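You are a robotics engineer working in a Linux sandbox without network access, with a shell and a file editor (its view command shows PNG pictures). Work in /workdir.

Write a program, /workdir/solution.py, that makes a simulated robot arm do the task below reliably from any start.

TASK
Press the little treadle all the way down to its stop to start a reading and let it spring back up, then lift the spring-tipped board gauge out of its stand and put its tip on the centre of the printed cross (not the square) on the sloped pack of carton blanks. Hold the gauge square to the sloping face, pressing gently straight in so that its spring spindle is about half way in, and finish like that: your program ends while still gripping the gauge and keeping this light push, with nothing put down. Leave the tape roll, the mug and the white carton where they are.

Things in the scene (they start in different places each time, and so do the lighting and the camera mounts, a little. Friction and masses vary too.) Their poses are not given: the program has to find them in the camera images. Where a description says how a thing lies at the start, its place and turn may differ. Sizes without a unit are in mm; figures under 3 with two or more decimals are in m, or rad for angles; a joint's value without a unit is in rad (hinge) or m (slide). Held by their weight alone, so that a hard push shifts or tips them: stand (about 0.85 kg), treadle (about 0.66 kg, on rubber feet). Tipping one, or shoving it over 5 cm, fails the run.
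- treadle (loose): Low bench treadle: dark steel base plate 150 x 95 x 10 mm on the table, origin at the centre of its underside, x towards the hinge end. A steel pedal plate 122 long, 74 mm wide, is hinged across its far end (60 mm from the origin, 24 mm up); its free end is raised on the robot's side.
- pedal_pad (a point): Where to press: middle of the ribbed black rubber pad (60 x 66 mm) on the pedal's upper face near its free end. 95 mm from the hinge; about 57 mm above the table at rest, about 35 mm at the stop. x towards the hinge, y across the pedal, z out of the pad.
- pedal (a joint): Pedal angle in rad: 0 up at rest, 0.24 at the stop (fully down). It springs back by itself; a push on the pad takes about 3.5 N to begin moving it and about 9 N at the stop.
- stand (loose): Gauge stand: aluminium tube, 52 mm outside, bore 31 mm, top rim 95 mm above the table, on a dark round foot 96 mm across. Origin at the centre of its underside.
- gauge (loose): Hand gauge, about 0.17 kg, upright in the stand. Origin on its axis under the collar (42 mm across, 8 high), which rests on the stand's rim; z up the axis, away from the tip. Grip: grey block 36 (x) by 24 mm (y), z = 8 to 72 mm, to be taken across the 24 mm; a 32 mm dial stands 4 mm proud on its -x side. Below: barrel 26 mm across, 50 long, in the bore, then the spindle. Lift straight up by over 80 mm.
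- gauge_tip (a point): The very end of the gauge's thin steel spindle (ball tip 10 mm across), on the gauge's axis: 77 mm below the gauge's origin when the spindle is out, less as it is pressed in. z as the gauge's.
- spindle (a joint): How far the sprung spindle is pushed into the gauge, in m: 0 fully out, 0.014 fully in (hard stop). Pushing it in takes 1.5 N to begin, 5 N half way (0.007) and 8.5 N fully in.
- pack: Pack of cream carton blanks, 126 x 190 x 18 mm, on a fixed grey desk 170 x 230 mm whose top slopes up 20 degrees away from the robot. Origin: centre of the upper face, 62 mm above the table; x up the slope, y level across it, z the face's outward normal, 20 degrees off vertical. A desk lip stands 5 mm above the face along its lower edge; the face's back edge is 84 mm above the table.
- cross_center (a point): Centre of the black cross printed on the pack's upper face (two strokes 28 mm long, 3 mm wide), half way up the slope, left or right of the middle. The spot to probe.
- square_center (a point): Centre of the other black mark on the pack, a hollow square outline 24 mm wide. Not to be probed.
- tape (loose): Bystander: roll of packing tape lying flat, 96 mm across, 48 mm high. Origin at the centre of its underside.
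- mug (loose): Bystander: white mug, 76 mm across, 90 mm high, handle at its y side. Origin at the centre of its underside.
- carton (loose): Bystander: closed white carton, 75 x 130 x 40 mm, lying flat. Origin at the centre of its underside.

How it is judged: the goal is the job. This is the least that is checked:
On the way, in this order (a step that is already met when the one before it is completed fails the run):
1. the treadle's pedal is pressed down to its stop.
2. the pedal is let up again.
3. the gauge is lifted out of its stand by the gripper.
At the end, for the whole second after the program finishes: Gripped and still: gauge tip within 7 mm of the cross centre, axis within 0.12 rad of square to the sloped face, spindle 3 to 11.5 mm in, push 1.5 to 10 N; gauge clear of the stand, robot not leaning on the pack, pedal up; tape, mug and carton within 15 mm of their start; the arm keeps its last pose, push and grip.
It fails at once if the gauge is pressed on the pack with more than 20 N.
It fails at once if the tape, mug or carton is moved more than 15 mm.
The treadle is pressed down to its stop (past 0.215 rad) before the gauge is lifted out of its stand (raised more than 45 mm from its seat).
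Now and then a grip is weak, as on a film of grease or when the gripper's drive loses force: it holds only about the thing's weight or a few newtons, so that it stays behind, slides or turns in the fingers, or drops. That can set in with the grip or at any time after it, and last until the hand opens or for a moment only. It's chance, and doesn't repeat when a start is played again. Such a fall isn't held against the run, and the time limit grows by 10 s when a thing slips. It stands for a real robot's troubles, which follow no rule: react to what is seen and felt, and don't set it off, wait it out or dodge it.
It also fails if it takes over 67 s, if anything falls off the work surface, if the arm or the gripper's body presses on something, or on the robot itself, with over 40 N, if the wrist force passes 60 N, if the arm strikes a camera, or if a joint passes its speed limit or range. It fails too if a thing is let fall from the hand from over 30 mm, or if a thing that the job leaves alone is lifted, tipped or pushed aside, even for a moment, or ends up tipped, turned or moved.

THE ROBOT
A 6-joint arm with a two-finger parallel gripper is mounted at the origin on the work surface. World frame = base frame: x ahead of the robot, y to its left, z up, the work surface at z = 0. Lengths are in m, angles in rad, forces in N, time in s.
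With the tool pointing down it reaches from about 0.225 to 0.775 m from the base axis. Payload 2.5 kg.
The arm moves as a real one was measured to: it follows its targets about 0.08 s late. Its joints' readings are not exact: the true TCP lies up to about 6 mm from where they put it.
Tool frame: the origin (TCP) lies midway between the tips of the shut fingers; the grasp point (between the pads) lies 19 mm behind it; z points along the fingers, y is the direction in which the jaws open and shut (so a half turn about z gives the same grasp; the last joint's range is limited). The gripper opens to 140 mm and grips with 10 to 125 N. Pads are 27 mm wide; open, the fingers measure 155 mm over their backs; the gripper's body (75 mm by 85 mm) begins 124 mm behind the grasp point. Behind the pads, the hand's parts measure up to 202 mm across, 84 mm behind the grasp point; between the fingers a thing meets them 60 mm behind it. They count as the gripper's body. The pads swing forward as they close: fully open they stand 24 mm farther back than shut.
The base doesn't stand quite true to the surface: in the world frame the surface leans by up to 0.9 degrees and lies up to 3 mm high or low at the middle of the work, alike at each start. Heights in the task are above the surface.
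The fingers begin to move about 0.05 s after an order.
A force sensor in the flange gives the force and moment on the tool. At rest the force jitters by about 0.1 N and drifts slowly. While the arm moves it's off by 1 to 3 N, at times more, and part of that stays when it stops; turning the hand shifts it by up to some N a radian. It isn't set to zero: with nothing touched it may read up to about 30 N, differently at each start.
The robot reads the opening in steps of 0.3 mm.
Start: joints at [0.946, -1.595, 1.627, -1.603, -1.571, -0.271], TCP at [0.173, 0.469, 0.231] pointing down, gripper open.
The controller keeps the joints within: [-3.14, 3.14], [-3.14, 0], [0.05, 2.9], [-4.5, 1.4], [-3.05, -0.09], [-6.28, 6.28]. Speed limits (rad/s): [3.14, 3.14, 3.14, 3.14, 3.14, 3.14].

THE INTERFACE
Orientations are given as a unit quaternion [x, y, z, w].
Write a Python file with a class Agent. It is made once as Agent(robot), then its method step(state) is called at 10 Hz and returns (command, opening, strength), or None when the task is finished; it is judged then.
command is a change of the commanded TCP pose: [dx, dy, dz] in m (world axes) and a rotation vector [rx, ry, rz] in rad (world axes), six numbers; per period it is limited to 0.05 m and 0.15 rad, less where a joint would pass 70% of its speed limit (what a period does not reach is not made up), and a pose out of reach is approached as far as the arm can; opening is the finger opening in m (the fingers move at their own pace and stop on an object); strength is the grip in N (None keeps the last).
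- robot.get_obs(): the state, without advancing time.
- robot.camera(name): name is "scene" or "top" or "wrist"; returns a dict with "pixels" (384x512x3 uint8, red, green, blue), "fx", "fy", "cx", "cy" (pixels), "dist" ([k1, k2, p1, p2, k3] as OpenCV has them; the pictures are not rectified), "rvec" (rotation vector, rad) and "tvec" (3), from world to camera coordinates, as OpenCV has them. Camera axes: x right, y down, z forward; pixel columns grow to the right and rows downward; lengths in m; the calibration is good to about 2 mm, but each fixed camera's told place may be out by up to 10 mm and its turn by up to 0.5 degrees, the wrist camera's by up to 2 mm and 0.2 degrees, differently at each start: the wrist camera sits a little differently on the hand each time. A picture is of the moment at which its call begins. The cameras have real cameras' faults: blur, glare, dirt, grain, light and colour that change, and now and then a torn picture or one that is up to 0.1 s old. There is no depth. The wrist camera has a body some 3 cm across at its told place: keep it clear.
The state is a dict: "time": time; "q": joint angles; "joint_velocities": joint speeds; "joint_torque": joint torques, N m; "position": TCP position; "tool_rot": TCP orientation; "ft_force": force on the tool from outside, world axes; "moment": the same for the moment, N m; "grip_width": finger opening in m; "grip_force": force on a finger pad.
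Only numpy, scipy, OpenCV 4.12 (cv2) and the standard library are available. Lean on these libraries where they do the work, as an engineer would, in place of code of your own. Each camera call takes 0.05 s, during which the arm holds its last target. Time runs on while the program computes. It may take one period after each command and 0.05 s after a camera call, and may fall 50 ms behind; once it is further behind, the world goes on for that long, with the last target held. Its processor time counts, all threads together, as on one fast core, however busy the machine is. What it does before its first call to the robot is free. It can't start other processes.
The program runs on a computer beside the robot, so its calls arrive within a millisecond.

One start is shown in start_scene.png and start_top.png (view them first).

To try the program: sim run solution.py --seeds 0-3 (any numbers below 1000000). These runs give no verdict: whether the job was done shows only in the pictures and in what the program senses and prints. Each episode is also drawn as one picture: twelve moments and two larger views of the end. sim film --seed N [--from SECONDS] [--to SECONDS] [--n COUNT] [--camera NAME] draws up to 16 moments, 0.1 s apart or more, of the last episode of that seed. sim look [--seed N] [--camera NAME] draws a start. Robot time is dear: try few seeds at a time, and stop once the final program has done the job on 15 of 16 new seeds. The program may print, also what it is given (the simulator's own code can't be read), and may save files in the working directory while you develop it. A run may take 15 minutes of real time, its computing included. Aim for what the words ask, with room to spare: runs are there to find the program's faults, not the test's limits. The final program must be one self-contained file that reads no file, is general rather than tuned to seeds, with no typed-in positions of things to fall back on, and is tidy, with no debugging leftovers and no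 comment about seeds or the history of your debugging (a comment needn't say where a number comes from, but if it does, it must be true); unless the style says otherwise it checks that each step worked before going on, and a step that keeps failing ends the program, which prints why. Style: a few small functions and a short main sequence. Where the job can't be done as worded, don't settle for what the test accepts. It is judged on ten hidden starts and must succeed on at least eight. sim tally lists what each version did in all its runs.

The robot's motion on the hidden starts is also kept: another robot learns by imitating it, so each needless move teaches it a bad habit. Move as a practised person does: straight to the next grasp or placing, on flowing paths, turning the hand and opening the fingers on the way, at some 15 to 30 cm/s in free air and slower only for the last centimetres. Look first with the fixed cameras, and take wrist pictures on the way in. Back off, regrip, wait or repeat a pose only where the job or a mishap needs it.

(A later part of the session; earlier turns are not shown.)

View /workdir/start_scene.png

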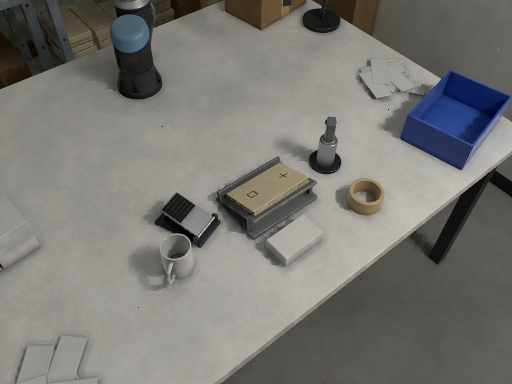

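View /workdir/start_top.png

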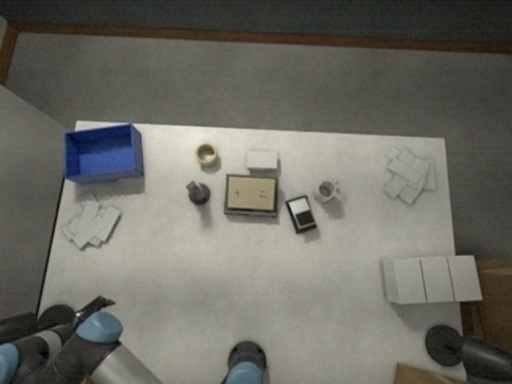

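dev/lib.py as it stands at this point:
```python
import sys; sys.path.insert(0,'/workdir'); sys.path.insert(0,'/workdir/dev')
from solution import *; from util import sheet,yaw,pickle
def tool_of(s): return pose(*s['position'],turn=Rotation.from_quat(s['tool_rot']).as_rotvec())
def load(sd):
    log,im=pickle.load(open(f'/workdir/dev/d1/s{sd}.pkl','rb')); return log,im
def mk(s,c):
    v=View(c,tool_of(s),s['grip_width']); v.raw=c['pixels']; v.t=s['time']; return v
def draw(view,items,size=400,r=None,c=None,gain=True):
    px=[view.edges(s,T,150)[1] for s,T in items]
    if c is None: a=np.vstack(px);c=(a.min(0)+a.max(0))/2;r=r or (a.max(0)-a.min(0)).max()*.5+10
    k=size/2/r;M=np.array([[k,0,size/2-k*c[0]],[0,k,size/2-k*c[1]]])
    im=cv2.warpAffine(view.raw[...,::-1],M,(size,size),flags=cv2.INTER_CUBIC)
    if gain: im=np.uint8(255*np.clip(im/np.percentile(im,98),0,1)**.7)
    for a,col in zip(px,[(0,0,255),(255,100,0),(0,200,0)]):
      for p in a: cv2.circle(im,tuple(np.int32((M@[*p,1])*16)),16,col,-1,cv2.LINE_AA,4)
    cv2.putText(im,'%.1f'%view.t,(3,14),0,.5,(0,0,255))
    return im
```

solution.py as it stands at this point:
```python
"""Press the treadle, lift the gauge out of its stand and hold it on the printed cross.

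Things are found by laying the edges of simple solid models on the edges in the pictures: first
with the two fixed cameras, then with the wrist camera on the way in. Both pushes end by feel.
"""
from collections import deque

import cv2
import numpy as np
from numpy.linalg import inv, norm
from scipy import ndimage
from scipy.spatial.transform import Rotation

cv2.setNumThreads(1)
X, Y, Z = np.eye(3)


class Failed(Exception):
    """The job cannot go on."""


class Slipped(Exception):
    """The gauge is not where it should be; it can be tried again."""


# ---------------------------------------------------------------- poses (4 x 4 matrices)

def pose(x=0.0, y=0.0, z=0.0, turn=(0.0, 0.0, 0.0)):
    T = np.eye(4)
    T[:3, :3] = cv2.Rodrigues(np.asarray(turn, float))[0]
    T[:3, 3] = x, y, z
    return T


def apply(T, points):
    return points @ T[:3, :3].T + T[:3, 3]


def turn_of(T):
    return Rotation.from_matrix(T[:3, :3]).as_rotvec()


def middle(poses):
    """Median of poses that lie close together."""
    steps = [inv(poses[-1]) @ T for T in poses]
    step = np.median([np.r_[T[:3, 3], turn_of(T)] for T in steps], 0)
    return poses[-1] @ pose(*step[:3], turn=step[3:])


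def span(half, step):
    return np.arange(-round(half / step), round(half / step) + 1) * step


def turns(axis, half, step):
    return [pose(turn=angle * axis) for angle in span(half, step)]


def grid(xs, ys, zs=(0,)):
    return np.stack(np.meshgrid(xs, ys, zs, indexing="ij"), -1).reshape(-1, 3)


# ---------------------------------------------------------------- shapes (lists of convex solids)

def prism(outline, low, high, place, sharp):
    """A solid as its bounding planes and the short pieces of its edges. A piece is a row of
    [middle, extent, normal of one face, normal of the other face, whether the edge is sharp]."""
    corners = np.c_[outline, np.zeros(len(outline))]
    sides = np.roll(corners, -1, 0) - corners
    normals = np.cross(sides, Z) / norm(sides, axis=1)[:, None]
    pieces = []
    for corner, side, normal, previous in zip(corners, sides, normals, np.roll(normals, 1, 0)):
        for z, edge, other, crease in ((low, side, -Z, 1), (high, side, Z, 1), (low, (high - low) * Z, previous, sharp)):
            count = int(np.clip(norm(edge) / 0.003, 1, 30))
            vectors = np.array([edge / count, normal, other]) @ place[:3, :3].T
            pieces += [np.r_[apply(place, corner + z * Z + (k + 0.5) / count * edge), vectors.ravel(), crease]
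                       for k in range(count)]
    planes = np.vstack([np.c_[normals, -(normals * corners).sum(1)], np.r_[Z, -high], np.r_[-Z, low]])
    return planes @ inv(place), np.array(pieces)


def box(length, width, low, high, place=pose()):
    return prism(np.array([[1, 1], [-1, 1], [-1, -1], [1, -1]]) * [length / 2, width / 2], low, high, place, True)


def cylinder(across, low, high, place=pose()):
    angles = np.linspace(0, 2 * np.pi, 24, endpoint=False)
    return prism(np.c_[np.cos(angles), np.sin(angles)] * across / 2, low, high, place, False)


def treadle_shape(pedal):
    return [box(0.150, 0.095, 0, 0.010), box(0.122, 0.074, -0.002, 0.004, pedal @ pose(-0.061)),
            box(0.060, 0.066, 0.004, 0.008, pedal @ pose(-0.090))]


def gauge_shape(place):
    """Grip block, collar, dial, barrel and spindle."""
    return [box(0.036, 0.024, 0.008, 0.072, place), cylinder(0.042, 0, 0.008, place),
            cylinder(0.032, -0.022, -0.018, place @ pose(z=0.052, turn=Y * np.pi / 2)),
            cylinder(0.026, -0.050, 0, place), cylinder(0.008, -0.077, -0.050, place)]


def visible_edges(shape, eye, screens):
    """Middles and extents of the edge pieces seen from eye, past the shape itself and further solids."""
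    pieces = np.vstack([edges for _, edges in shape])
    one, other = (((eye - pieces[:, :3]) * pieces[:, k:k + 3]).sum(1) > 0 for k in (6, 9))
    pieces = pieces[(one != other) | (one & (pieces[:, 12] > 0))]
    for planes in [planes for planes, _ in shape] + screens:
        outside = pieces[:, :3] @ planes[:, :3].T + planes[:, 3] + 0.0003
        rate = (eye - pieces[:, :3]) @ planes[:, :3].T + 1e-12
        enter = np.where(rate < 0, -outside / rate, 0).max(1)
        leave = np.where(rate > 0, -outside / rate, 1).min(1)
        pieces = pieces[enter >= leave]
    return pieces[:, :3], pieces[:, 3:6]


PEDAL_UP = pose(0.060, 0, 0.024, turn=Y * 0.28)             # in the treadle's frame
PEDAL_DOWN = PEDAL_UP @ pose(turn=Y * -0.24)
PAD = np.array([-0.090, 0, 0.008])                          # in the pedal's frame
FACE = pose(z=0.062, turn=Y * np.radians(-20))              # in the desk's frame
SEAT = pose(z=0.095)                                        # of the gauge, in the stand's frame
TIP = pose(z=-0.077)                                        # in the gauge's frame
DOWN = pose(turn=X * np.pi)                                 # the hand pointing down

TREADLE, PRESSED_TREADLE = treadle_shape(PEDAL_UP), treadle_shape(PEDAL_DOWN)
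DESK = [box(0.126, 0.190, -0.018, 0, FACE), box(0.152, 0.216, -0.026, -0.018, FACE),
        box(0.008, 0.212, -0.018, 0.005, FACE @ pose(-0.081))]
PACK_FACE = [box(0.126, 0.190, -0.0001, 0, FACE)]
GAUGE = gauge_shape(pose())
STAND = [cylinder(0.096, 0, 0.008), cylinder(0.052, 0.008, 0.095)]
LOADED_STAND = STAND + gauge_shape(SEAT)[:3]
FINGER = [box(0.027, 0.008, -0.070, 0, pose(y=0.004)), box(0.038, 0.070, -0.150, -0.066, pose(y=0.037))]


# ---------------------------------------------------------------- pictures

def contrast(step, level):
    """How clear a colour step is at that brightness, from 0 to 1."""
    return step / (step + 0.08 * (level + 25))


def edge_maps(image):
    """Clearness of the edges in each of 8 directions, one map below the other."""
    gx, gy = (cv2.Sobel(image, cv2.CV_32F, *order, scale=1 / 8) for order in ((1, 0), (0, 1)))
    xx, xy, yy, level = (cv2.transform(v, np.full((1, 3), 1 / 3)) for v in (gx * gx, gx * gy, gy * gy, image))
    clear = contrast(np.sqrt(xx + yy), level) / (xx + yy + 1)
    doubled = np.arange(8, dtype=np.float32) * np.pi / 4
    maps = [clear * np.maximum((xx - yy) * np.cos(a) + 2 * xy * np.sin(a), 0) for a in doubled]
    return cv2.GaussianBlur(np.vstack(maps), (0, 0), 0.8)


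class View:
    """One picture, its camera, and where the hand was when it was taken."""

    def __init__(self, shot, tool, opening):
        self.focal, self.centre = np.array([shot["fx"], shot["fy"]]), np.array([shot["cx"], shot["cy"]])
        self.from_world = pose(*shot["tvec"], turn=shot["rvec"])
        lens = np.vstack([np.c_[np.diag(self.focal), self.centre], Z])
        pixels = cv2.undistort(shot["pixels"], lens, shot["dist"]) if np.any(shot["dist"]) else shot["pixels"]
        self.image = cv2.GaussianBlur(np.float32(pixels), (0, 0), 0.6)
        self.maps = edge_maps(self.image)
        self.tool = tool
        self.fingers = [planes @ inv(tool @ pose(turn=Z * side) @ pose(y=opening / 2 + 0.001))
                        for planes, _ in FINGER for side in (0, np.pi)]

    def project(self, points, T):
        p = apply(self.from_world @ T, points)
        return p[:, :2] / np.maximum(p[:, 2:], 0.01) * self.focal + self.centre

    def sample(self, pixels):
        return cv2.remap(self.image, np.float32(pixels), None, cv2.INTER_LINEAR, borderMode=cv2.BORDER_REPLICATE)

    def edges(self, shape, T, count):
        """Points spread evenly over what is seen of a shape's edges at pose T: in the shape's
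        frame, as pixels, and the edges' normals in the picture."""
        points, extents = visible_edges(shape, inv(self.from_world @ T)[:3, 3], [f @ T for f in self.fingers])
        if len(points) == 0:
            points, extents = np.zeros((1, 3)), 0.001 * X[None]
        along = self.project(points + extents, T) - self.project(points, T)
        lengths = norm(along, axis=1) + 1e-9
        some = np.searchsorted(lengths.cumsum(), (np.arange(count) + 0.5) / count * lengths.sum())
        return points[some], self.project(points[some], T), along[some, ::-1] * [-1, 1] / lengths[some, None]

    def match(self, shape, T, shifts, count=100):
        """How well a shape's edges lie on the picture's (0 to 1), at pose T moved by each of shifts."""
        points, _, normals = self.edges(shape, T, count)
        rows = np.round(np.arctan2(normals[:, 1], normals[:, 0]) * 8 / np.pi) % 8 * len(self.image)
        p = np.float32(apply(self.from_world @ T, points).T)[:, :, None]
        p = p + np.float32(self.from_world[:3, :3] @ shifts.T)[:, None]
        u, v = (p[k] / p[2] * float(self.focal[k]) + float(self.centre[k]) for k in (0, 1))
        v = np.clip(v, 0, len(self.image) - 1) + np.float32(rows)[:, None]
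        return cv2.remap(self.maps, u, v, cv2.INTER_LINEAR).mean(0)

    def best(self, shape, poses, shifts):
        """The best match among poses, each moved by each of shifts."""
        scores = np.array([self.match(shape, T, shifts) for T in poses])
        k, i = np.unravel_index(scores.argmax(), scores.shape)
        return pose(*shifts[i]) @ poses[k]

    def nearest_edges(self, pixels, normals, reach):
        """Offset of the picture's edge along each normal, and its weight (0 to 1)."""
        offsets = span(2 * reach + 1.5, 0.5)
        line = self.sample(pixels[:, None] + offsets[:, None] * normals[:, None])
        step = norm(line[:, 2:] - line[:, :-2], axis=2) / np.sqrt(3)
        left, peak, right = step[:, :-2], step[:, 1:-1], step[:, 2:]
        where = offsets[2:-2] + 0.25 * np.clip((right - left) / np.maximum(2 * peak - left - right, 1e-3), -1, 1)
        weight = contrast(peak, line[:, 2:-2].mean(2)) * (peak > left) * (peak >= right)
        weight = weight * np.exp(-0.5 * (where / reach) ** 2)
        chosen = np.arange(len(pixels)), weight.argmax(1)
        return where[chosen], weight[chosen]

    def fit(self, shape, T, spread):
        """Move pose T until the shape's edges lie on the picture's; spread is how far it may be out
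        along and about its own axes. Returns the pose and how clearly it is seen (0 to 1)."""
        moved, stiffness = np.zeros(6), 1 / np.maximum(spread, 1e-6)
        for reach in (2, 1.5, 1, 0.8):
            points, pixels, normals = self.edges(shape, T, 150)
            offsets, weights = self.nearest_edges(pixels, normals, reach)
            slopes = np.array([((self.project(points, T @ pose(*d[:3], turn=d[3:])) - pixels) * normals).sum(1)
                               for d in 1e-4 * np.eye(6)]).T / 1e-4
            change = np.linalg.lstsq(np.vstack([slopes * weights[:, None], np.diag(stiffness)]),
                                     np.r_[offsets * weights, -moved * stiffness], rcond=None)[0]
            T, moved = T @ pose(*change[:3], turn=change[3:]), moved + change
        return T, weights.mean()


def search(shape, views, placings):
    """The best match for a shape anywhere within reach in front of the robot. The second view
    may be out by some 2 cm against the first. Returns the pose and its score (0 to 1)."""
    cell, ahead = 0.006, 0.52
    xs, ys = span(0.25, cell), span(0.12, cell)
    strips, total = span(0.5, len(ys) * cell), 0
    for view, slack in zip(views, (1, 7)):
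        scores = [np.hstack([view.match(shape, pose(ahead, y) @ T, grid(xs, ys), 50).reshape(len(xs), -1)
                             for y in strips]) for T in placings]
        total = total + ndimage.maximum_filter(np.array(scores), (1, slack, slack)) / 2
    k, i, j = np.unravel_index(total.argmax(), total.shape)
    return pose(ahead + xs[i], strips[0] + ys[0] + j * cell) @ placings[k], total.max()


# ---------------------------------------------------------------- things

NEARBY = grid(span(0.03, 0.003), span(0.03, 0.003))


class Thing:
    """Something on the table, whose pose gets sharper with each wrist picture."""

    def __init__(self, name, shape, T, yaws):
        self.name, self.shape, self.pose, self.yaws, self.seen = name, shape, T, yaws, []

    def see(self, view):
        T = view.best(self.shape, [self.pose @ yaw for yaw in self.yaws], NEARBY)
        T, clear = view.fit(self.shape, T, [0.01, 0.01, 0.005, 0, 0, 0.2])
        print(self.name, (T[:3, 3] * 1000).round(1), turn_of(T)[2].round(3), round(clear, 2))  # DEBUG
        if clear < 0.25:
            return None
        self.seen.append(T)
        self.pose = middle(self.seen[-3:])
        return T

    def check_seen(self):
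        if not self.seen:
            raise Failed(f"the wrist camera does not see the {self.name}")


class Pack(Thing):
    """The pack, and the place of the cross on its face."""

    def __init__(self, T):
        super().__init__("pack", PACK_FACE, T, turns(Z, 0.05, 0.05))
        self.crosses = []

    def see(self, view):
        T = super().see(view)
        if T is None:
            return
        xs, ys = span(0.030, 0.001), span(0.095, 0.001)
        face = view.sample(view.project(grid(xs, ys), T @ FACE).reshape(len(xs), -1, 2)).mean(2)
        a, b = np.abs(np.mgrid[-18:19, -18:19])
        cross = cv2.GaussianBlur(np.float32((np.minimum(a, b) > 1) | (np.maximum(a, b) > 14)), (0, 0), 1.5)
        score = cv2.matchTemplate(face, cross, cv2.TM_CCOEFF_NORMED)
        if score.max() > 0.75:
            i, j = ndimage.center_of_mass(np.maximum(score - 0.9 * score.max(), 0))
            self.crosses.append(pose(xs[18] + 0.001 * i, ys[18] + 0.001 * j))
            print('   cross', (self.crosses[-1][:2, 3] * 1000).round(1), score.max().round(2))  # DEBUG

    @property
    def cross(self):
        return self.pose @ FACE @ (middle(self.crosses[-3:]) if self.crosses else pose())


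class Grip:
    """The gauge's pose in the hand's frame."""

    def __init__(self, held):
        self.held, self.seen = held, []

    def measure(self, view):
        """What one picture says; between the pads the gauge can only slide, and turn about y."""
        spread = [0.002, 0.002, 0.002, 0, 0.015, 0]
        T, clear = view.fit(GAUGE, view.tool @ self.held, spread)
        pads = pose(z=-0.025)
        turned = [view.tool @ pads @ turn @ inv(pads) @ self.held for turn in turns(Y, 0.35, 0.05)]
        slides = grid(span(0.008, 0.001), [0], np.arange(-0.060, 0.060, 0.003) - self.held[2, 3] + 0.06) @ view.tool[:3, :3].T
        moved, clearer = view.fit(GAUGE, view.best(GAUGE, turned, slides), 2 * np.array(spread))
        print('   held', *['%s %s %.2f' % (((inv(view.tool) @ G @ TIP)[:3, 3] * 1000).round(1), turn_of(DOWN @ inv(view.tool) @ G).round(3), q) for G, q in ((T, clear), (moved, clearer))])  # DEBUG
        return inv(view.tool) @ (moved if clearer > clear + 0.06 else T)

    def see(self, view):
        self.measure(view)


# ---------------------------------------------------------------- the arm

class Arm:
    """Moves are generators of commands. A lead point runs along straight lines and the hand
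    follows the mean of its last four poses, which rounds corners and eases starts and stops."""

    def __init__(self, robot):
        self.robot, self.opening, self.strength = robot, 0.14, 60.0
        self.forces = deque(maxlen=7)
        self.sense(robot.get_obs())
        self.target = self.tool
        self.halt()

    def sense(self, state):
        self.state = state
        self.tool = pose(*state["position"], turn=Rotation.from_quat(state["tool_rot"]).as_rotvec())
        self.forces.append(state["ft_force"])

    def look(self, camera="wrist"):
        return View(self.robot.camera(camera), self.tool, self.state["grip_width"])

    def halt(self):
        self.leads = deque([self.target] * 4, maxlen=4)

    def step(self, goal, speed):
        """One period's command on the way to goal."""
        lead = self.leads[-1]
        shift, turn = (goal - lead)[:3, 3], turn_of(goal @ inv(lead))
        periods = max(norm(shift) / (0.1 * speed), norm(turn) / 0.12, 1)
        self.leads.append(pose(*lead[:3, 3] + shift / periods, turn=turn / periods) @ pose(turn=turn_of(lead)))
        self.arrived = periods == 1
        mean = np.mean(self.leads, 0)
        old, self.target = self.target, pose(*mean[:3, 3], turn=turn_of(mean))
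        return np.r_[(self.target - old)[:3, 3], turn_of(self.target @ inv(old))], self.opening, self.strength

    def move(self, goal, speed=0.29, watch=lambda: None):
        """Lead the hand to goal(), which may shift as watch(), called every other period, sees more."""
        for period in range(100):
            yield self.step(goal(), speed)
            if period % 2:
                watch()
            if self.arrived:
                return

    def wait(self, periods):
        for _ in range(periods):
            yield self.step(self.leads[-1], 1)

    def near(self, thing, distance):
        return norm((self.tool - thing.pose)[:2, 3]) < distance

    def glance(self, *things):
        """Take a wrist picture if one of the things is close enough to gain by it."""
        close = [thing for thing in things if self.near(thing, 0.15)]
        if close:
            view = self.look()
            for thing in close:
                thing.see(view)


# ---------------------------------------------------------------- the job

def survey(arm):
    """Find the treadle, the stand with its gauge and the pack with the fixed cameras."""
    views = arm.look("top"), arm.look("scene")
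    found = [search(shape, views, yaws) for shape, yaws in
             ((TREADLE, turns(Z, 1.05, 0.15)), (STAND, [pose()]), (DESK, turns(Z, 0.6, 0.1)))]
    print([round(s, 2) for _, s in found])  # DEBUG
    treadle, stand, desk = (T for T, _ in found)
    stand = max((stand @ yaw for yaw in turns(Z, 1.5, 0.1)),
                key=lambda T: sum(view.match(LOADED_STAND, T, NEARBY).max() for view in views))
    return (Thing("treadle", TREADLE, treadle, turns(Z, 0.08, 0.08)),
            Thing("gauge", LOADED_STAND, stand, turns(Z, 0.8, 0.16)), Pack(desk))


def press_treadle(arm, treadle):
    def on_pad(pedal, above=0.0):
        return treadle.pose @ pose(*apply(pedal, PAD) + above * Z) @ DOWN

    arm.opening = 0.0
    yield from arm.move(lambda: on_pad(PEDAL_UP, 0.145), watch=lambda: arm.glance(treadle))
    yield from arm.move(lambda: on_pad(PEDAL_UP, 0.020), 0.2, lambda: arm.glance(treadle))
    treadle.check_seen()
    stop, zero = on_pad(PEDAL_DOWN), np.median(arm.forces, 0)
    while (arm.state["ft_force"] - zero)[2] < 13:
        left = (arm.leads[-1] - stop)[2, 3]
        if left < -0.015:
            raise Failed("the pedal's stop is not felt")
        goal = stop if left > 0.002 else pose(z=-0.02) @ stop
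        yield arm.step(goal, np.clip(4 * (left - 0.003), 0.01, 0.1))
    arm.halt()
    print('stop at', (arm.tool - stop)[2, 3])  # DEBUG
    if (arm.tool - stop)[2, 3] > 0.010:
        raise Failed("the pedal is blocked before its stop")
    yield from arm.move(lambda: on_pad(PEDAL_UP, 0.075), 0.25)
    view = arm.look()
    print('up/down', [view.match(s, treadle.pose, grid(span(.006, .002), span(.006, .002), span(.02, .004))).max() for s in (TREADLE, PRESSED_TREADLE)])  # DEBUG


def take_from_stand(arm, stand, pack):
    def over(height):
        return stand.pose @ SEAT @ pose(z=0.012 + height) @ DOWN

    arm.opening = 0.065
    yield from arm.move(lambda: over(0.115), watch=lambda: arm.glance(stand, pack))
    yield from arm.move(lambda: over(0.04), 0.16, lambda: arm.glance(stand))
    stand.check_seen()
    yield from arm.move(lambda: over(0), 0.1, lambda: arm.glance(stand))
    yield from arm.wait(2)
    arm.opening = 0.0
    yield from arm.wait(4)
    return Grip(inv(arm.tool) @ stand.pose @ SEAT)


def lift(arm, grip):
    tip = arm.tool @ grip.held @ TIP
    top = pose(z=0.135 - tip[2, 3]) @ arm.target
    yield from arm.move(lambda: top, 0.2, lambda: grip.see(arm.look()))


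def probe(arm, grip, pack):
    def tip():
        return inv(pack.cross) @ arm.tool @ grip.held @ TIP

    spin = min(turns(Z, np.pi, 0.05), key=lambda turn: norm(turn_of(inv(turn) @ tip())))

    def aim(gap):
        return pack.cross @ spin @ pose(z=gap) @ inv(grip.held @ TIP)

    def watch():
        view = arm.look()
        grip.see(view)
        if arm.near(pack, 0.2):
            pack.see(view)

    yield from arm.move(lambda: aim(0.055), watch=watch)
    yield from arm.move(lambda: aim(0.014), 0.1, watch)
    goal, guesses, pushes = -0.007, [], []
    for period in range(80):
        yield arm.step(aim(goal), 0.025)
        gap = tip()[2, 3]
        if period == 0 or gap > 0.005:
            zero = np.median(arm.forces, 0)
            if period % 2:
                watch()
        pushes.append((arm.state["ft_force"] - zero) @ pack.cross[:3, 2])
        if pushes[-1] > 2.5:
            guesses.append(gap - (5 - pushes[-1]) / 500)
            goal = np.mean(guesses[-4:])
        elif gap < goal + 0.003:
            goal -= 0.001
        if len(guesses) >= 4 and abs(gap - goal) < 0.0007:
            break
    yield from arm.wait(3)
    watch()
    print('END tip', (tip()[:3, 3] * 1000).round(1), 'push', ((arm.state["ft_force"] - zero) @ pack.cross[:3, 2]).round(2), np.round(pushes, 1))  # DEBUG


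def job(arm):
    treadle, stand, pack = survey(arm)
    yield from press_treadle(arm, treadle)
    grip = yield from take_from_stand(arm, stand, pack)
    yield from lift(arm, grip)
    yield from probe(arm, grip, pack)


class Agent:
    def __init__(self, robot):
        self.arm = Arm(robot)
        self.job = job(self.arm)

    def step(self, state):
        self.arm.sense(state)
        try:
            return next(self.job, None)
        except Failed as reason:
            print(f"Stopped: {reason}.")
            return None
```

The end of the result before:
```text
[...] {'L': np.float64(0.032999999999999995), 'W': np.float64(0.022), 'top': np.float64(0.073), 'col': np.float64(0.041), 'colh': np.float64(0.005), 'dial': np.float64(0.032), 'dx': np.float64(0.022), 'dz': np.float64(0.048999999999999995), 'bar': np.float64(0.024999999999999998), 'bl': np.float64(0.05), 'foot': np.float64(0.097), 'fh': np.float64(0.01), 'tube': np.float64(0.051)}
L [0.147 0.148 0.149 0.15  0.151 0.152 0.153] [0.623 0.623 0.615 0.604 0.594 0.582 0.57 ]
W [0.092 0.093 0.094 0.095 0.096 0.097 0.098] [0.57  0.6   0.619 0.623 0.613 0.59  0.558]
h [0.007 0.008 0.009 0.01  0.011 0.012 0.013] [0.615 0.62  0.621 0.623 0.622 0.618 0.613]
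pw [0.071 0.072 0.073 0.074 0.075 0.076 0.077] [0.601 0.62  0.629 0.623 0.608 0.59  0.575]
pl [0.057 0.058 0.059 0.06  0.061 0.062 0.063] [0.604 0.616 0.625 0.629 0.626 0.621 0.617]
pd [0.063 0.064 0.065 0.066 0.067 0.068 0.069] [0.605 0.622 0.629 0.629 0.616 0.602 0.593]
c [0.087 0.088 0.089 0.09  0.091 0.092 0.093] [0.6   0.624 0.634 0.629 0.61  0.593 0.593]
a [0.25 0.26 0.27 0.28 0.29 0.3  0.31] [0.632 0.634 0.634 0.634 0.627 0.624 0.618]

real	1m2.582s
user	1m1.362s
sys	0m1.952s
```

```bash
cd /workdir; cat > dev/m.py <<'E'
from lib import *
log,im=load(3); W=[(s,c) for n,s,c in im if n=='wrist']
ims=[];P=Pack(pose(.523,.029,.004,Z*.068))
for w in W:
    v=mk(*w)
    if norm((v.tool-P.pose)[:2,3])<.2 and len(ims)<12:
        P.see(v); ims.append(draw(v,[(PACK_FACE,P.seen[-1])],450,gain=False))
sheet(ims,4,'dev/a.png')
E
python3 dev/m.py
```

View /workdir/dev/a.png

```text
pack [522.9  29.7   9.5] 0.067 0.65
   cross [ -1.6 -59.6] 0.92
pack [524.8  30.6   9.9] 0.069 0.67
   cross [ -2.4 -59.3] 0.94
pack [526.5  32.5  10.6] 0.067 0.63
   cross [ -2.8 -59.6] 0.94
pack [528.3  33.5  13. ] 0.065 0.56
   cross [ -3.  -58.2] 0.93
pack [529.6  45.7   7.6] 0.069 0.61
   cross [ -1.  -61.1] 0.93
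pack [530.4  36.2   8.6] 0.066 0.6
   cross [ -4.3 -61.7] 0.93
pack [542.   34.1  10.9] 0.067 0.58
pack [527.   31.6   7.2] 0.066 0.68
   cross [ -3.  -60.6] 0.93
pack [525.5  30.5   7.4] 0.066 0.7
   cross [ -2.1 -60.3] 0.96
pack [522.6  28.5   6. ] 0.069 0.76
pack [522.4  28.4   4.9] 0.07 0.75
pack [522.3  28.5   4.6] 0.069 0.74
```

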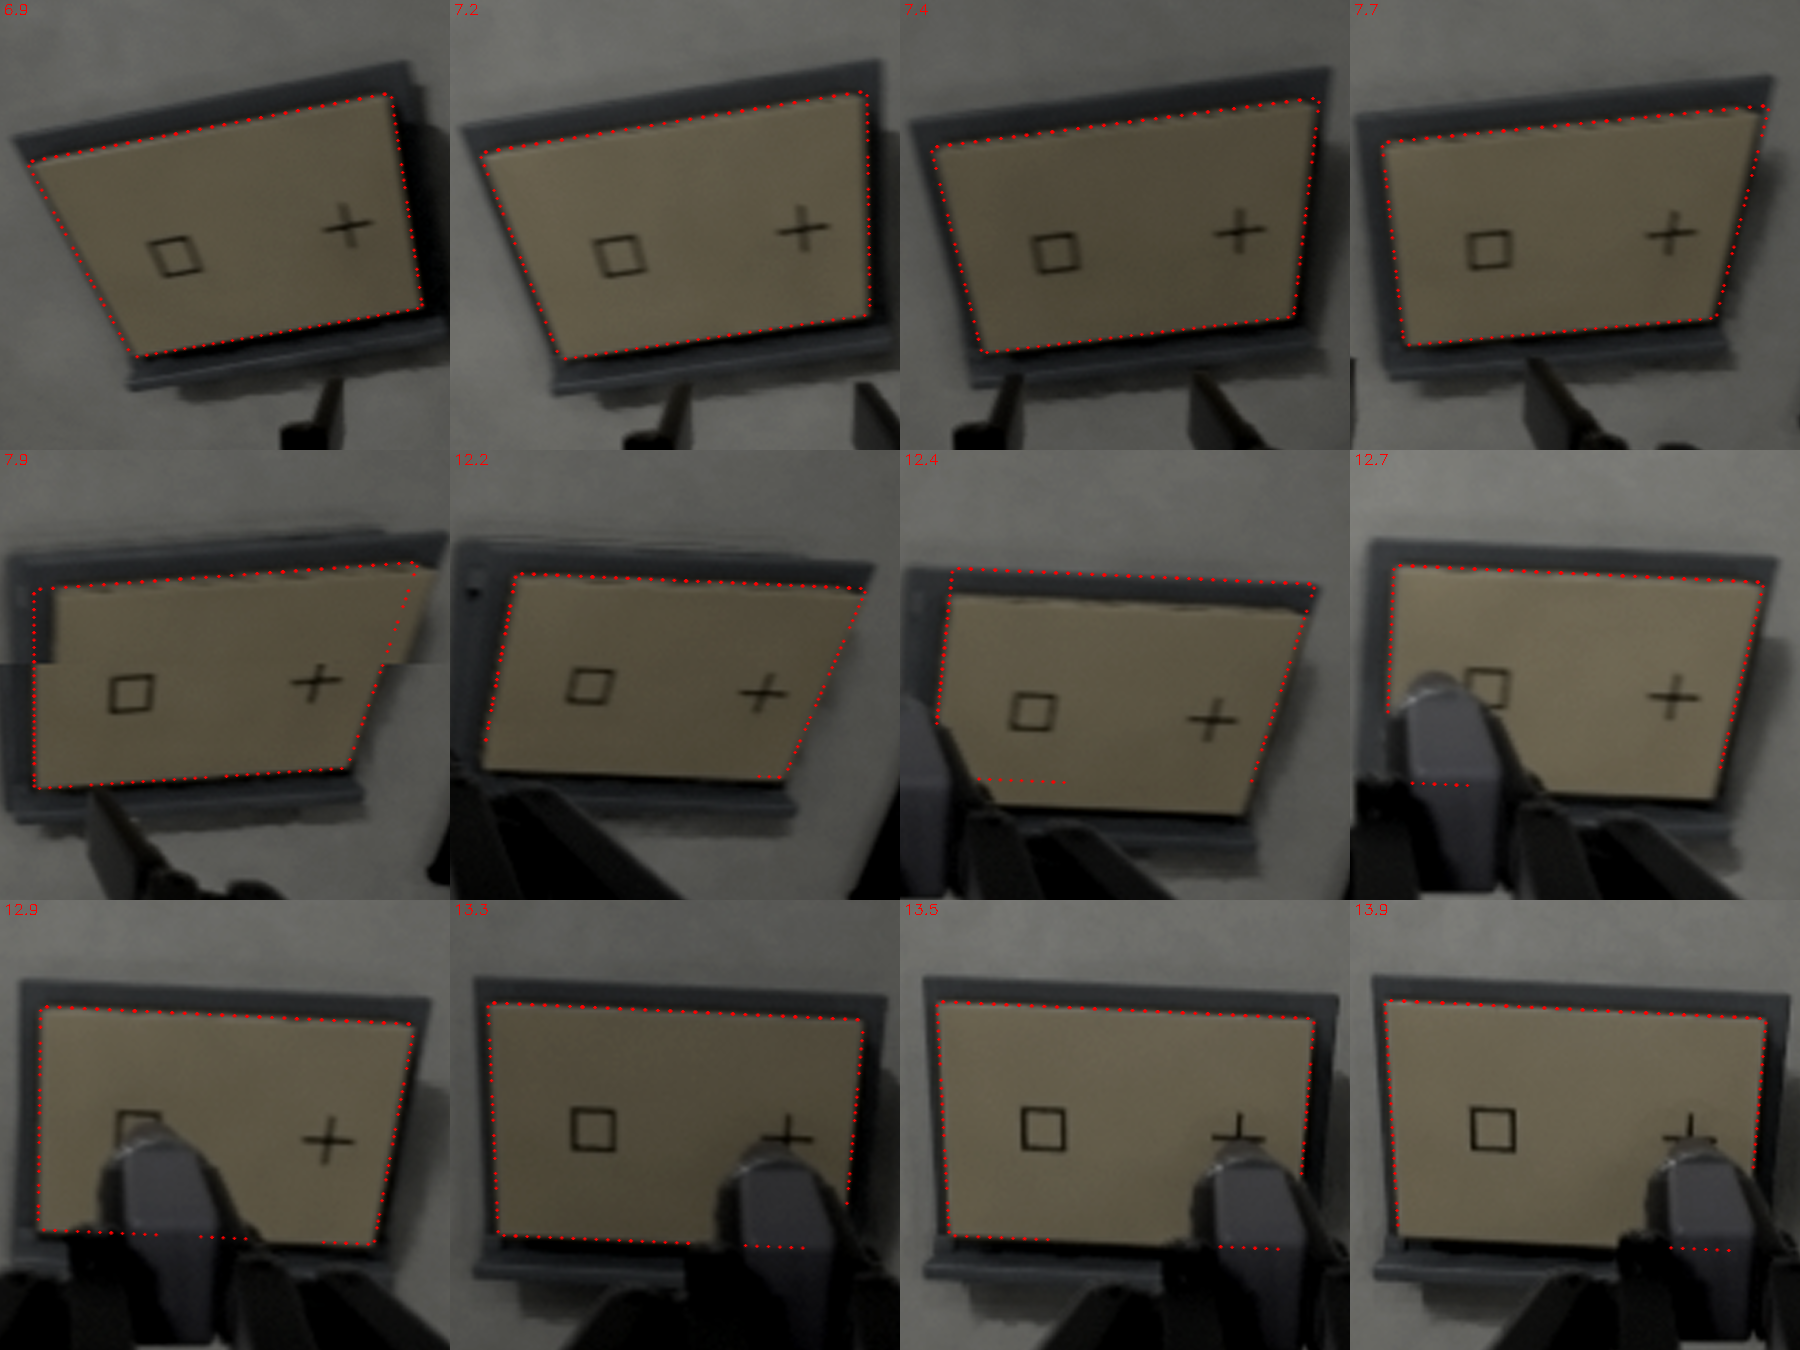

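```bash
cd /workdir; python3 - <<'E'
s=open('solution.py').read()
def rep(a,b):
    global s
    assert a in s,a
    s=s.replace(a,b)
def between(a,b,new):
    global s
    i=s.index(a);j=s.index(b,i); s=s[:i]+new+s[j:]
between('def treadle_shape','def visible_edges','''def treadle_shape(pedal):
    """Base, pedal plate and pad. Here and below, bevelled parts are sized as they look in the pictures."""
    return [box(0.148, 0.0945, 0, 0.010), box(0.122, 0.073, -0.002, 0.004, pedal @ pose(-0.061)),
            box(0.060, 0.0655, 0.004, 0.008, pedal @ pose(-0.089))]


def gauge_shape(place):
    """Grip block, collar, dial, barrel and spindle. The gauge's frame is at the middle of the block."""
    return [box(0.0335, 0.0225, -0.032, 0.032, place), cylinder(0.041, -0.040, -0.033, place),
            cylinder(0.032, -0.022, -0.016, place @ pose(z=0.008, turn=Y * np.pi / 2)),
            cylinder(0.025, -0.090, -0.040, place), cylinder(0.008, -0.117, -0.090, place)]


''')
rep('turn=Y * 0.28) ','turn=Y * 0.275)')
rep('SEAT = pose(z=0.095)','SEAT = pose(z=0.135)')
rep('TIP = pose(z=-0.077)','TIP = pose(z=-0.117)')
rep('cylinder(0.096, 0, 0.008), cylinder(0.052, 0.008, 0.095)','cylinder(0.0965, 0, 0.010), cylinder(0.051, 0.010, 0.095)')
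rep('box(0.038, 0.070, -0.150, -0.066, pose(y=0.037))','box(0.036, 0.026, -0.150, -0.068, pose(y=0.010))')
between('class Thing:','# ---------------------------------------------------------------- the arm','''class Thing:
    """Something on the table, whose pose gets sharper with each wrist picture."""

    def __init__(self, name, shape, T, yaws, fine_shape=None):
        self.name, self.pose, self.yaws, self.seen = name, T, yaws, []
        self.shape, self.fine_shape = shape, fine_shape or shape

    def see(self, view):
        T = view.best(self.shape, [self.pose @ yaw for yaw in self.yaws], NEARBY)
        T, clear = view.fit(self.fine_shape, T, [0.01, 0.01, 0.005, 0, 0, 0.2])
        print(self.name, (T[:3, 3] * 1000).round(1), turn_of(T)[2].round(3), round(clear, 2))  # DEBUG
        if clear < 0.25:
            return False
        self.seen.append(T)
        self.pose = middle(self.seen[-3:])
        return True

    def check_seen(self):
        if not self.seen:
            raise Failed(f"the wrist camera does not see the {self.name}")


class Pack(Thing):
    """The pack, and how far left of its middle the cross is."""

    def __init__(self, T):
        super().__init__("pack", DESK, T, turns(Z, 0.05, 0.05), PACK_FACE)
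        self.crosses = []

    def see(self, view):
        if not super().see(view):
            return
        xs, ys = span(0.026, 0.001), span(0.095, 0.001)
        face = view.sample(view.project(grid(xs, ys), self.seen[-1] @ FACE).reshape(len(xs), -1, 2)).mean(2)
        a, b = np.abs(np.mgrid[-18:19, -18:19])
        cross = cv2.GaussianBlur(np.float32((np.minimum(a, b) > 1) | (np.maximum(a, b) > 14)), (0, 0), 1.5)
        score = cv2.matchTemplate(face, cross, cv2.TM_CCOEFF_NORMED)
        if score.max() > 0.75:
            column = ndimage.center_of_mass(np.maximum(score - 0.9 * score.max(), 0))[1]
            aside = abs(inv(view.from_world @ self.pose)[1, 3])
            self.crosses.append((aside, ys[18] + 0.001 * column))
            print('   cross', np.round(self.crosses[-1], 4), score.max().round(2))  # DEBUG

    @property
    def cross(self):
        """Pose of the cross, from the three pictures that looked least from the side."""
        across = np.median([y for _, y in sorted(self.crosses)[:3]]) if self.crosses else 0
        return self.pose @ FACE @ pose(y=across)


class Grip:
    """The gauge's pose in the hand. Between the pads it can only slide, and turn about y."""

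    def __init__(self, held):
        self.held = held

    def measure(self, view, length=None):
        """What one picture says. length, if felt, is how far the gauge is beyond its believed place."""
        start = view.tool @ self.held @ pose(z=-(length or 0))
        pads = pose(z=(inv(self.held) @ GRASP_POINT)[2, 3] + 0.01)
        tilted = [start @ pads @ pose(turn=angle * view_axis(self.held)) @ inv(pads) for angle in span(0.36, 0.04)]
        ...


''')
open('dev/wip.py','w').write(s)
E
python3 - <<'E'
import re
s=open('/workdir/dev/wip.py').read()
i=s.index('class Grip:');j=s.index('# ---------------------------------------------------------------- the arm')
s=s[:i]+'''class Grip:
    """The gauge's pose in the hand. Between the pads it can only slide, and turn about the hand's y."""

    def __init__(self, held):
        self.held = held

    def measure(self, view, slides, sideways):
        """The pose that one picture shows, the gauge having slid towards its tip by one of slides and
        up to about sideways across. Returns the pose and how clearly it is seen."""
        about = self.held[1, :3]
        across = np.cross(about, Z)
        T = view.tool @ self.held
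        shifts = grid(span(sideways, 0.001), [0], -slides) @ np.array([across, about, Z]) @ T[:3, :3].T
        T = view.best(GAUGE, [T @ turn for turn in turns(about, 0.36, 0.03)], shifts)
        T, clear = view.fit(GAUGE, T, np.r_[0.001, 0.001, 0.001, 0.02 * np.abs(about)])
        return inv(view.tool) @ T, clear

    def see(self, view):
        T, clear = view.fit(GAUGE, view.tool @ self.held, [.001, .001, .001, 0, .01, 0])
        G, q = self.measure(view, np.arange(-0.006, 0.064, 0.002), 0.001)
        print('   held', *['%s %s %.2f' % (((G @ TIP)[:3, 3] * 1000).round(1), turn_of(DOWN @ G)[1].round(3), q) for G, q in ((inv(view.tool) @ T, clear), (G, q))])  # DEBUG


'''+s[j:]
s=s.replace('pose(z=0.012 + height)','pose(z=-0.027 + height)')
open('/workdir/solution.py','w').write(s)
E
cat > dev/m.py <<'E'
from lib import *
np.set_printoptions(precision=3,suppress=True)
init={0:((.541,.403,-.158),(.546,.066,-.27),(.4425,-.286,0)),1:((.590,-.275,-.29),(.645,.055,.29),(.579,.341,.357)),2:((.493,.2485,-.69),(.5975,-.0375,-.228),(.582,-.3755,.3)),3:((.4365,-.223,-.18),(.522,.0285,.07),(.5447,.3846,.1)),4:((.533,.3295,.457),(.5585,-.0795,-.233),(.612,-.358,-.475)),5:((.5,-.411,-.2),(.656,.0376,-.112),(.5877,.2612,-.81))}
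for sd in range(6):
    print('=====',sd)
    log,im=load(sd); W=[mk(s,c) for n,s,c in im if n=='wrist']
    zmin=min(s['position'][2] for s,_,_ in log); tmin=[s['time'] for s,_,_ in log if s['position'][2]==zmin][0]
    sg=[s for s,_,_ in log if s['grip_force']>40][0];tg=sg['time']
    P=[pose(p[0],p[1],0,Z*p[2]) for p in init[sd]]
    t=Thing('tr',TREADLE,P[0],turns(Z,.08,.08)); [t.see(v) for v in [v for v in W if v.t<tmin][-3:]]; print('table',zmin*1000-35.1)
    v=[v for v in W if v.t>tmin][0]
    print('updown',[v.fit(sh,v.best(sh,[t.pose],grid(span(.006,.002),span(.006,.002),span(.02,.004))),[.003,.003,.003,0,0,.02])[1].round(2) for sh in (TREADLE,PRESSED_TREADLE)])
    g=Thing('g',LOADED_STAND,P[2],turns(Z,.8,.16)); [g.see(v) for v in W if v.t<tg and norm((v.tool-g.pose)[:2,3])<.15]
    G=Grip(inv(tool_of(sg))@g.pose@SEAT); print('belief',(G.held@TIP)[:3,3]*1000)
    [G.see(v) for v in W if v.t>tg and (sd!=1 or v.t<14.3)]
E
python3 dev/m.py
```

```text
===== 0
tr [541.2 403.6   1.9] -0.159 0.62
tr [542.5 402.8  -0.1] -0.16 0.52
tr [541.7 402.7   2.8] -0.154 0.58
table 0.8052937200649737
updown [np.float64(0.57), np.float64(0.54)]
g [ 445.5 -285.2    2.1] 0.152 0.43
g [ 444.3 -285.9    1. ] 0.074 0.47
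g [ 443.3 -286.1    3.5] 0.072 0.56
g [ 443.4 -286.     3.8] 0.065 0.56
g [ 443.  -286.1    4. ] 0.048 0.57
g [ 442.9 -285.9    3.7] 0.065 0.55
g [ 442.6 -285.7    4.1] 0.05 0.53
g [ 442.7 -285.7    4.5] 0.043 0.51
g [ 442.5 -285.7    4.8] 0.049 0.53
belief [ 0.204 -0.439 92.119]
   held [ 0.1 -0.  91.9] -0.002 0.43 [ 1.8  0.2 89.9] -0.006 0.45
   held [ 0.6  0.  91.7] -0.005 0.43 [ 2.1  0.3 89.7] -0.008 0.45
   held [-1.1  0.  92. ] 0.006 0.45 [ 7.8 -0.2 91.8] -0.06 0.44
   held [-0.3  0.  92.1] -0.001 0.48 [-0.9 -0.  93.8] -0.003 0.48
   held [-0.1  0.1 91.9] -0.001 0.47 [-0.6 -0.  92.4] -0.001 0.46
   held [-0.2  0.1 92. ] -0.002 0.48 [-0.5  0.1 92.3] -0.001 0.47
   held [ 0.1  0.3 91.8] -0.003 0.49 [-0.8  0.2 93.7] -0.004 0.48
   held [ 0.2  0.2 91.9] -0.003 0.50 [-0.1  0.1 92.2] -0.003 0.49
   held [ 0.1  0.4 91.9] -0.004 0.50 [-0.   0.2 92.3] -0.005 0.48
   held [ 0.5  0.1 91.8] -0.005 0.49 [ 1.3  0.2 93.8] -0.019 0.46
   held [-0.3  0.3 92. ] -0.001 0.47 [-0.4  0.2 92.4] -0.002 0.48
   held [ 0.1  0.5 91.7] -0.002 0.48 [ 0.9  0.5 93.9] -0.017 0.45
   held [ 0.1  0.2 91.8] -0.002 0.46 [-0.2  0.2 92.2] -0.002 0.45
   held [-0.4  0.1 91.9] 0.001 0.45 [-0.9  0.  92.3] 0.002 0.45
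===== 1
tr [ 592.5 -274.6    3.4] -0.292 0.6
tr [ 591.9 -274.7    4. ] -0.292 0.69
tr [ 591.3 -275.     3.5] -0.294 0.69
table 2.708393643607174
updown [np.float64(0.68), np.float64(0.57)]
g [577.8 341.2   1.7] 0.366 0.47
g [578.5 341.8   2.4] 0.366 0.42
g [578.8 342.1   2.9] 0.309 0.44
g [579.4 342.    3.4] 0.369 0.53
g [579.5 342.1   3.4] 0.375 0.54
g [579.5 341.9   2.6] 0.397 0.5
g [579.3 341.5   2.9] 0.385 0.55
g [579.1 341.5   2.8] 0.378 0.52
g [579.  341.4   2.7] 0.367 0.48
g [579.1 341.3   3. ] 0.371 0.51
belief [ 0.039 -0.171 91.535]
   held [ 0.3 -0.3 91.5] -0.001 0.44 [-0.2 -0.5 93.3] -0.003 0.44
   held [ 0.2 -0.1 92.2] 0.002 0.41 [-8.  -0.2 89.2] 0.076 0.39
   held [ 0.3 -0.5 91.4] -0.002 0.26 [  1.9  -0.6 111. ] -0.008 0.45
===== 2
tr [493.7 248.3   2. ] -0.69 0.55
tr [493.5 248.3   2.5] -0.686 0.61
tr [493.4 248.    2.4] -0.687 0.62
table 1.4955852213081755
updown [np.float64(0.64), np.float64(0.48)]
g [ 585.3 -374.9    1.7] 0.242 0.42
g [ 584.5 -375.5    1.3] 0.48 0.44
g [ 583.2 -376.3    0.7] 0.348 0.49
g [ 583.  -376.2    1.2] 0.366 0.54
g [ 582.6 -376.     1.2] 0.337 0.55
g [ 582.3 -375.7    2.1] 0.427 0.52
g [ 581.8 -375.3    1.3] 0.346 0.49
belief [-0.322 -0.322 87.774]
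   held [ 0.2  0.4 87. ] -0.005 0.42 [-12.6   0.1  80.7] 0.113 0.41
   held [ 0.1  0.5 87. ] -0.004 0.49 [ 0.7  0.4 83.9] 0.004 0.50
   held [ 0.   0.5 87. ] -0.004 0.45 [-12.9   0.2  80.7] 0.115 0.42
   held [ 0.4  0.4 86.9] -0.007 0.41 [-12.4   0.1  80.7] 0.111 0.40
   held [-0.3  0.5 87. ] -0.002 0.44 [-0.5  0.3 83.5] 0.014 0.47
   held [-0.3  0.7 86.9] -0.002 0.45 [ 0.2  0.5 83.7] 0.008 0.48
   held [-0.3  0.6 86.9] -0.002 0.47 [ 0.1  0.5 83.7] 0.009 0.48
   held [ 0.2  0.5 86.9] -0.006 0.45 [ 1.   0.3 83.8] 0.001 0.46
   held [-0.4  0.7 87. ] -0.003 0.44 [ 0.3  0.5 83.8] 0.007 0.44
   held [ 0.7  0.6 86.9] -0.01 0.47 [ 3.7  0.5 85.5] -0.026 0.52
   held [-0.1  0.7 87. ] -0.004 0.48 [ 0.6  0.5 83.8] 0.005 0.47
   held [-0.1  0.7 87. ] -0.004 0.47 [ 1.5  0.4 83.9] -0.002 0.47
   held [ 0.1  0.7 86.9] -0.007 0.46 [ 1.1  0.4 83.8] -0.001 0.46
   held [-0.1  0.6 87. ] -0.005 0.47 [ 1.   0.4 83.8] 0.001 0.46
===== 3
tr [ 437.3 -222.9    4.8] -0.183 0.69
tr [ 436.7 -222.8    4.8] -0.181 0.68
tr [ 436.4 -222.8    5.6] -0.181 0.69
table 3.467981946422846
updown [np.float64(0.75), np.float64(0.59)]
g [543.9 385.3   1.2] 0.117 0.5
g [544.5 385.5  -0.4] 0.162 0.5
g [544.8 385.2   0.8] 0.098 0.55
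g [544.8 385.2   0.7] 0.089 0.54
g [544.7 384.9   1.1] 0.098 0.56
g [544.7 384.6   0.8] -0.037 0.53
belief [-0.128 -0.085 88.692]
   held [ 0.4  0.2 88.2] -0.004 0.43 [-12.1  -0.1  83.9] 0.103 0.44
   held [ 0.4  0.1 88.2] -0.004 0.50 [ 0.  -0.  86.2] 0.008 0.53
   held [ 0.5  0.  88.2] -0.004 0.47 [-0.6 -0.1 86.1] 0.013 0.49
   held [ 0.7  0.2 88.2] -0.007 0.45 [-12.   -0.1  83.9] 0.102 0.43
   held [ 0.7  0.2 88.1] -0.007 0.50 [ 1.3 -0.  86.3] -0.004 0.51
   held [ 0.6  0.2 88.1] -0.006 0.49 [ 1.2  0.  86.4] -0.003 0.49
   held [ 0.5  0.2 88.2] -0.006 0.48 [ 2.4  0.1 90.4] -0.03 0.49
   held [ 0.4  0.2 88.2] -0.006 0.46 [ 3.3  0.1 90.4] -0.037 0.48
   held [ 0.2  0.2 88.2] -0.004 0.45 [-11.7  -0.1  83.9] 0.1 0.44
   held [ 0.2  0.5 89. ] 0.005 0.14 [-14.3  -0.2  82.1] 0.117 0.18
   held [ 0.2  0.2 88.4] -0.005 0.52 [ 1.5  0.2 90.6] -0.026 0.50
   held [-0.5  0.1 88.5] -0.001 0.53 [ 2.7 -0.1 90.6] -0.034 0.52
   held [ 0.4  0.2 88.4] -0.006 0.52 [ 2.6  0.1 90.6] -0.033 0.52
   held [ 0.1  0.2 88.4] -0.005 0.52 [ 2.6 -0.  90.6] -0.034 0.53
   held [ 0.5  0.2 88.4] -0.007 0.54 [ 0.2  0.2 89. ] -0.009 0.52
   held [ 0.2  0.2 88.3] -0.006 0.53 [ 0.2  0.2 88.9] -0.01 0.53
   held [ 0.1  0.2 88.3] -0.006 0.53 [ 0.1  0.3 88.9] -0.009 0.53
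===== 4
tr [533.8 330.6   1.4] 0.458 0.65
tr [533.4 330.   -0.2] 0.46 0.73
tr [533.1 329.6  -1. ] 0.458 0.73
table 0.942233356435942
updown [np.float64(0.67), np.float64(0.59)]
g [ 615.2 -358.7    0.6] -0.451 0.48
g [ 614.2 -359.3    0. ] -0.453 0.46
g [ 613.2 -358.9    0.7] -0.449 0.53
g [ 612.4 -358.6    1.1] -0.459 0.56
g [ 612.1 -358.5    2.2] -0.479 0.55
g [ 611.8 -358.2    1.9] -0.482 0.54
belief [-0.468 -0.09  86.938]
   held [-1.1  0.4 86.4] 0.01 0.51 [-3.2  0.2 84.4] 0.032 0.55
   held [-0.4  0.4 86.3] 0.005 0.54 [-0.4  0.4 86. ] 0.008 0.54
   held [-0.8  0.4 86.4] 0.008 0.51 [-2.9  0.2 84.3] 0.031 0.54
   held [-0.6  0.5 86.4] 0.006 0.49 [-2.6  0.2 84.3] 0.03 0.51
   held [-0.2  0.3 86.3] 0.003 0.50 [-0.2  0.3 85.9] 0.006 0.52
   held [-0.1  0.5 86.3] 0.002 0.51 [-0.   0.4 85.9] 0.004 0.52
   held [-0.4  0.5 86.4] 0.004 0.51 [-0.3  0.4 86.1] 0.005 0.49
   held [-0.4  0.2 86.4] 0.004 0.53 [-0.4  0.2 86. ] 0.006 0.53
   held [-0.2  0.3 86.3] 0.003 0.50 [ 0.5  0.2 86.1] -0.0 0.51
   held [-0.6  0.4 86.4] 0.006 0.50 [-0.3  0.4 86. ] 0.006 0.51
   held [-0.5  0.3 86.5] 0.005 0.50 [-0.5  0.2 86.1] 0.007 0.50
   held [-1.   0.3 86.5] 0.008 0.51 [-1.1  0.3 86.2] 0.011 0.51
   held [-0.8  0.4 86.5] 0.007 0.54 [-1.1  0.5 87.8] 0.004 0.52
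   held [-0.8  0.4 86.5] 0.006 0.53 [-1.   0.5 87.9] 0.004 0.51
===== 5
tr [ 503.9 -418.3    2.7] -0.222 0.65
tr [ 500.5 -411.1    4.2] -0.203 0.71
tr [ 500.3 -410.8    4.1] -0.2 0.68
table 3.8301869996457825
updown [np.float64(0.71), np.float64(0.61)]
g [587.9 258.5   4.9] 0.114 0.45
g [588.1 260.9   3.7] -0.814 0.44
g [587.9 261.8   2. ] -0.842 0.55
g [588.  261.7   2. ] -0.832 0.57
g [587.8 262.    0.4] -0.837 0.56
g [587.8 261.9   1. ] -0.814 0.57
g [587.8 261.6   0.5] -0.791 0.55
g [587.8 261.5   0.6] -0.79 0.55
belief [-0.252 -0.138 86.299]
   held [ 0.7 -0.4 87. ] 0.003 0.39 [-2.3  0.1 91.8] 0.027 0.48
   held [ 0.2 -0.6 86.3] -0.003 0.28 [-4.8  0.1 99.8] 0.048 0.47
   held [ 0.2 -0.6 86.5] -0.0 0.27 [-4.8  0.2 99.8] 0.047 0.48
   held [ 0.4 -0.5 86.5] -0.003 0.27 [ -0.4   0.4 104.4] -0.009 0.50
   held [ 1.7 -0.2 86.5] -0.009 0.27 [  0.9   0.8 106. ] -0.023 0.46
   held [-0.1  0.1 86.4] 0.001 0.26 [-4.8  0.1 99.9] 0.046 0.45
   held [ 1.7  0.7 86.4] -0.008 0.29 [ -0.5   0.7 101.8] 0.006 0.48
   held [ 1.2  0.5 86.3] -0.007 0.29 [ -0.3   0.8 101.9] 0.005 0.48
   held [ 1.3  0.6 86.3] -0.007 0.31 [ -2.3   0.6 100.1] 0.027 0.45
   held [ 1.2  0.7 86.4] -0.005 0.31 [ -0.9   0.8 102.1] 0.011 0.45
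   held [ 1.3  0.5 86.6] -0.004 0.32 [ -2.1   0.4 100.2] 0.024 0.43
   held [ 1.   0.8 86.6] -0.001 0.31 [ -0.4   0.8 102.1] 0.008 0.43
   held [ 1.3  0.6 86.6] -0.005 0.35 [ -2.3   0.5 100.2] 0.026 0.45
```

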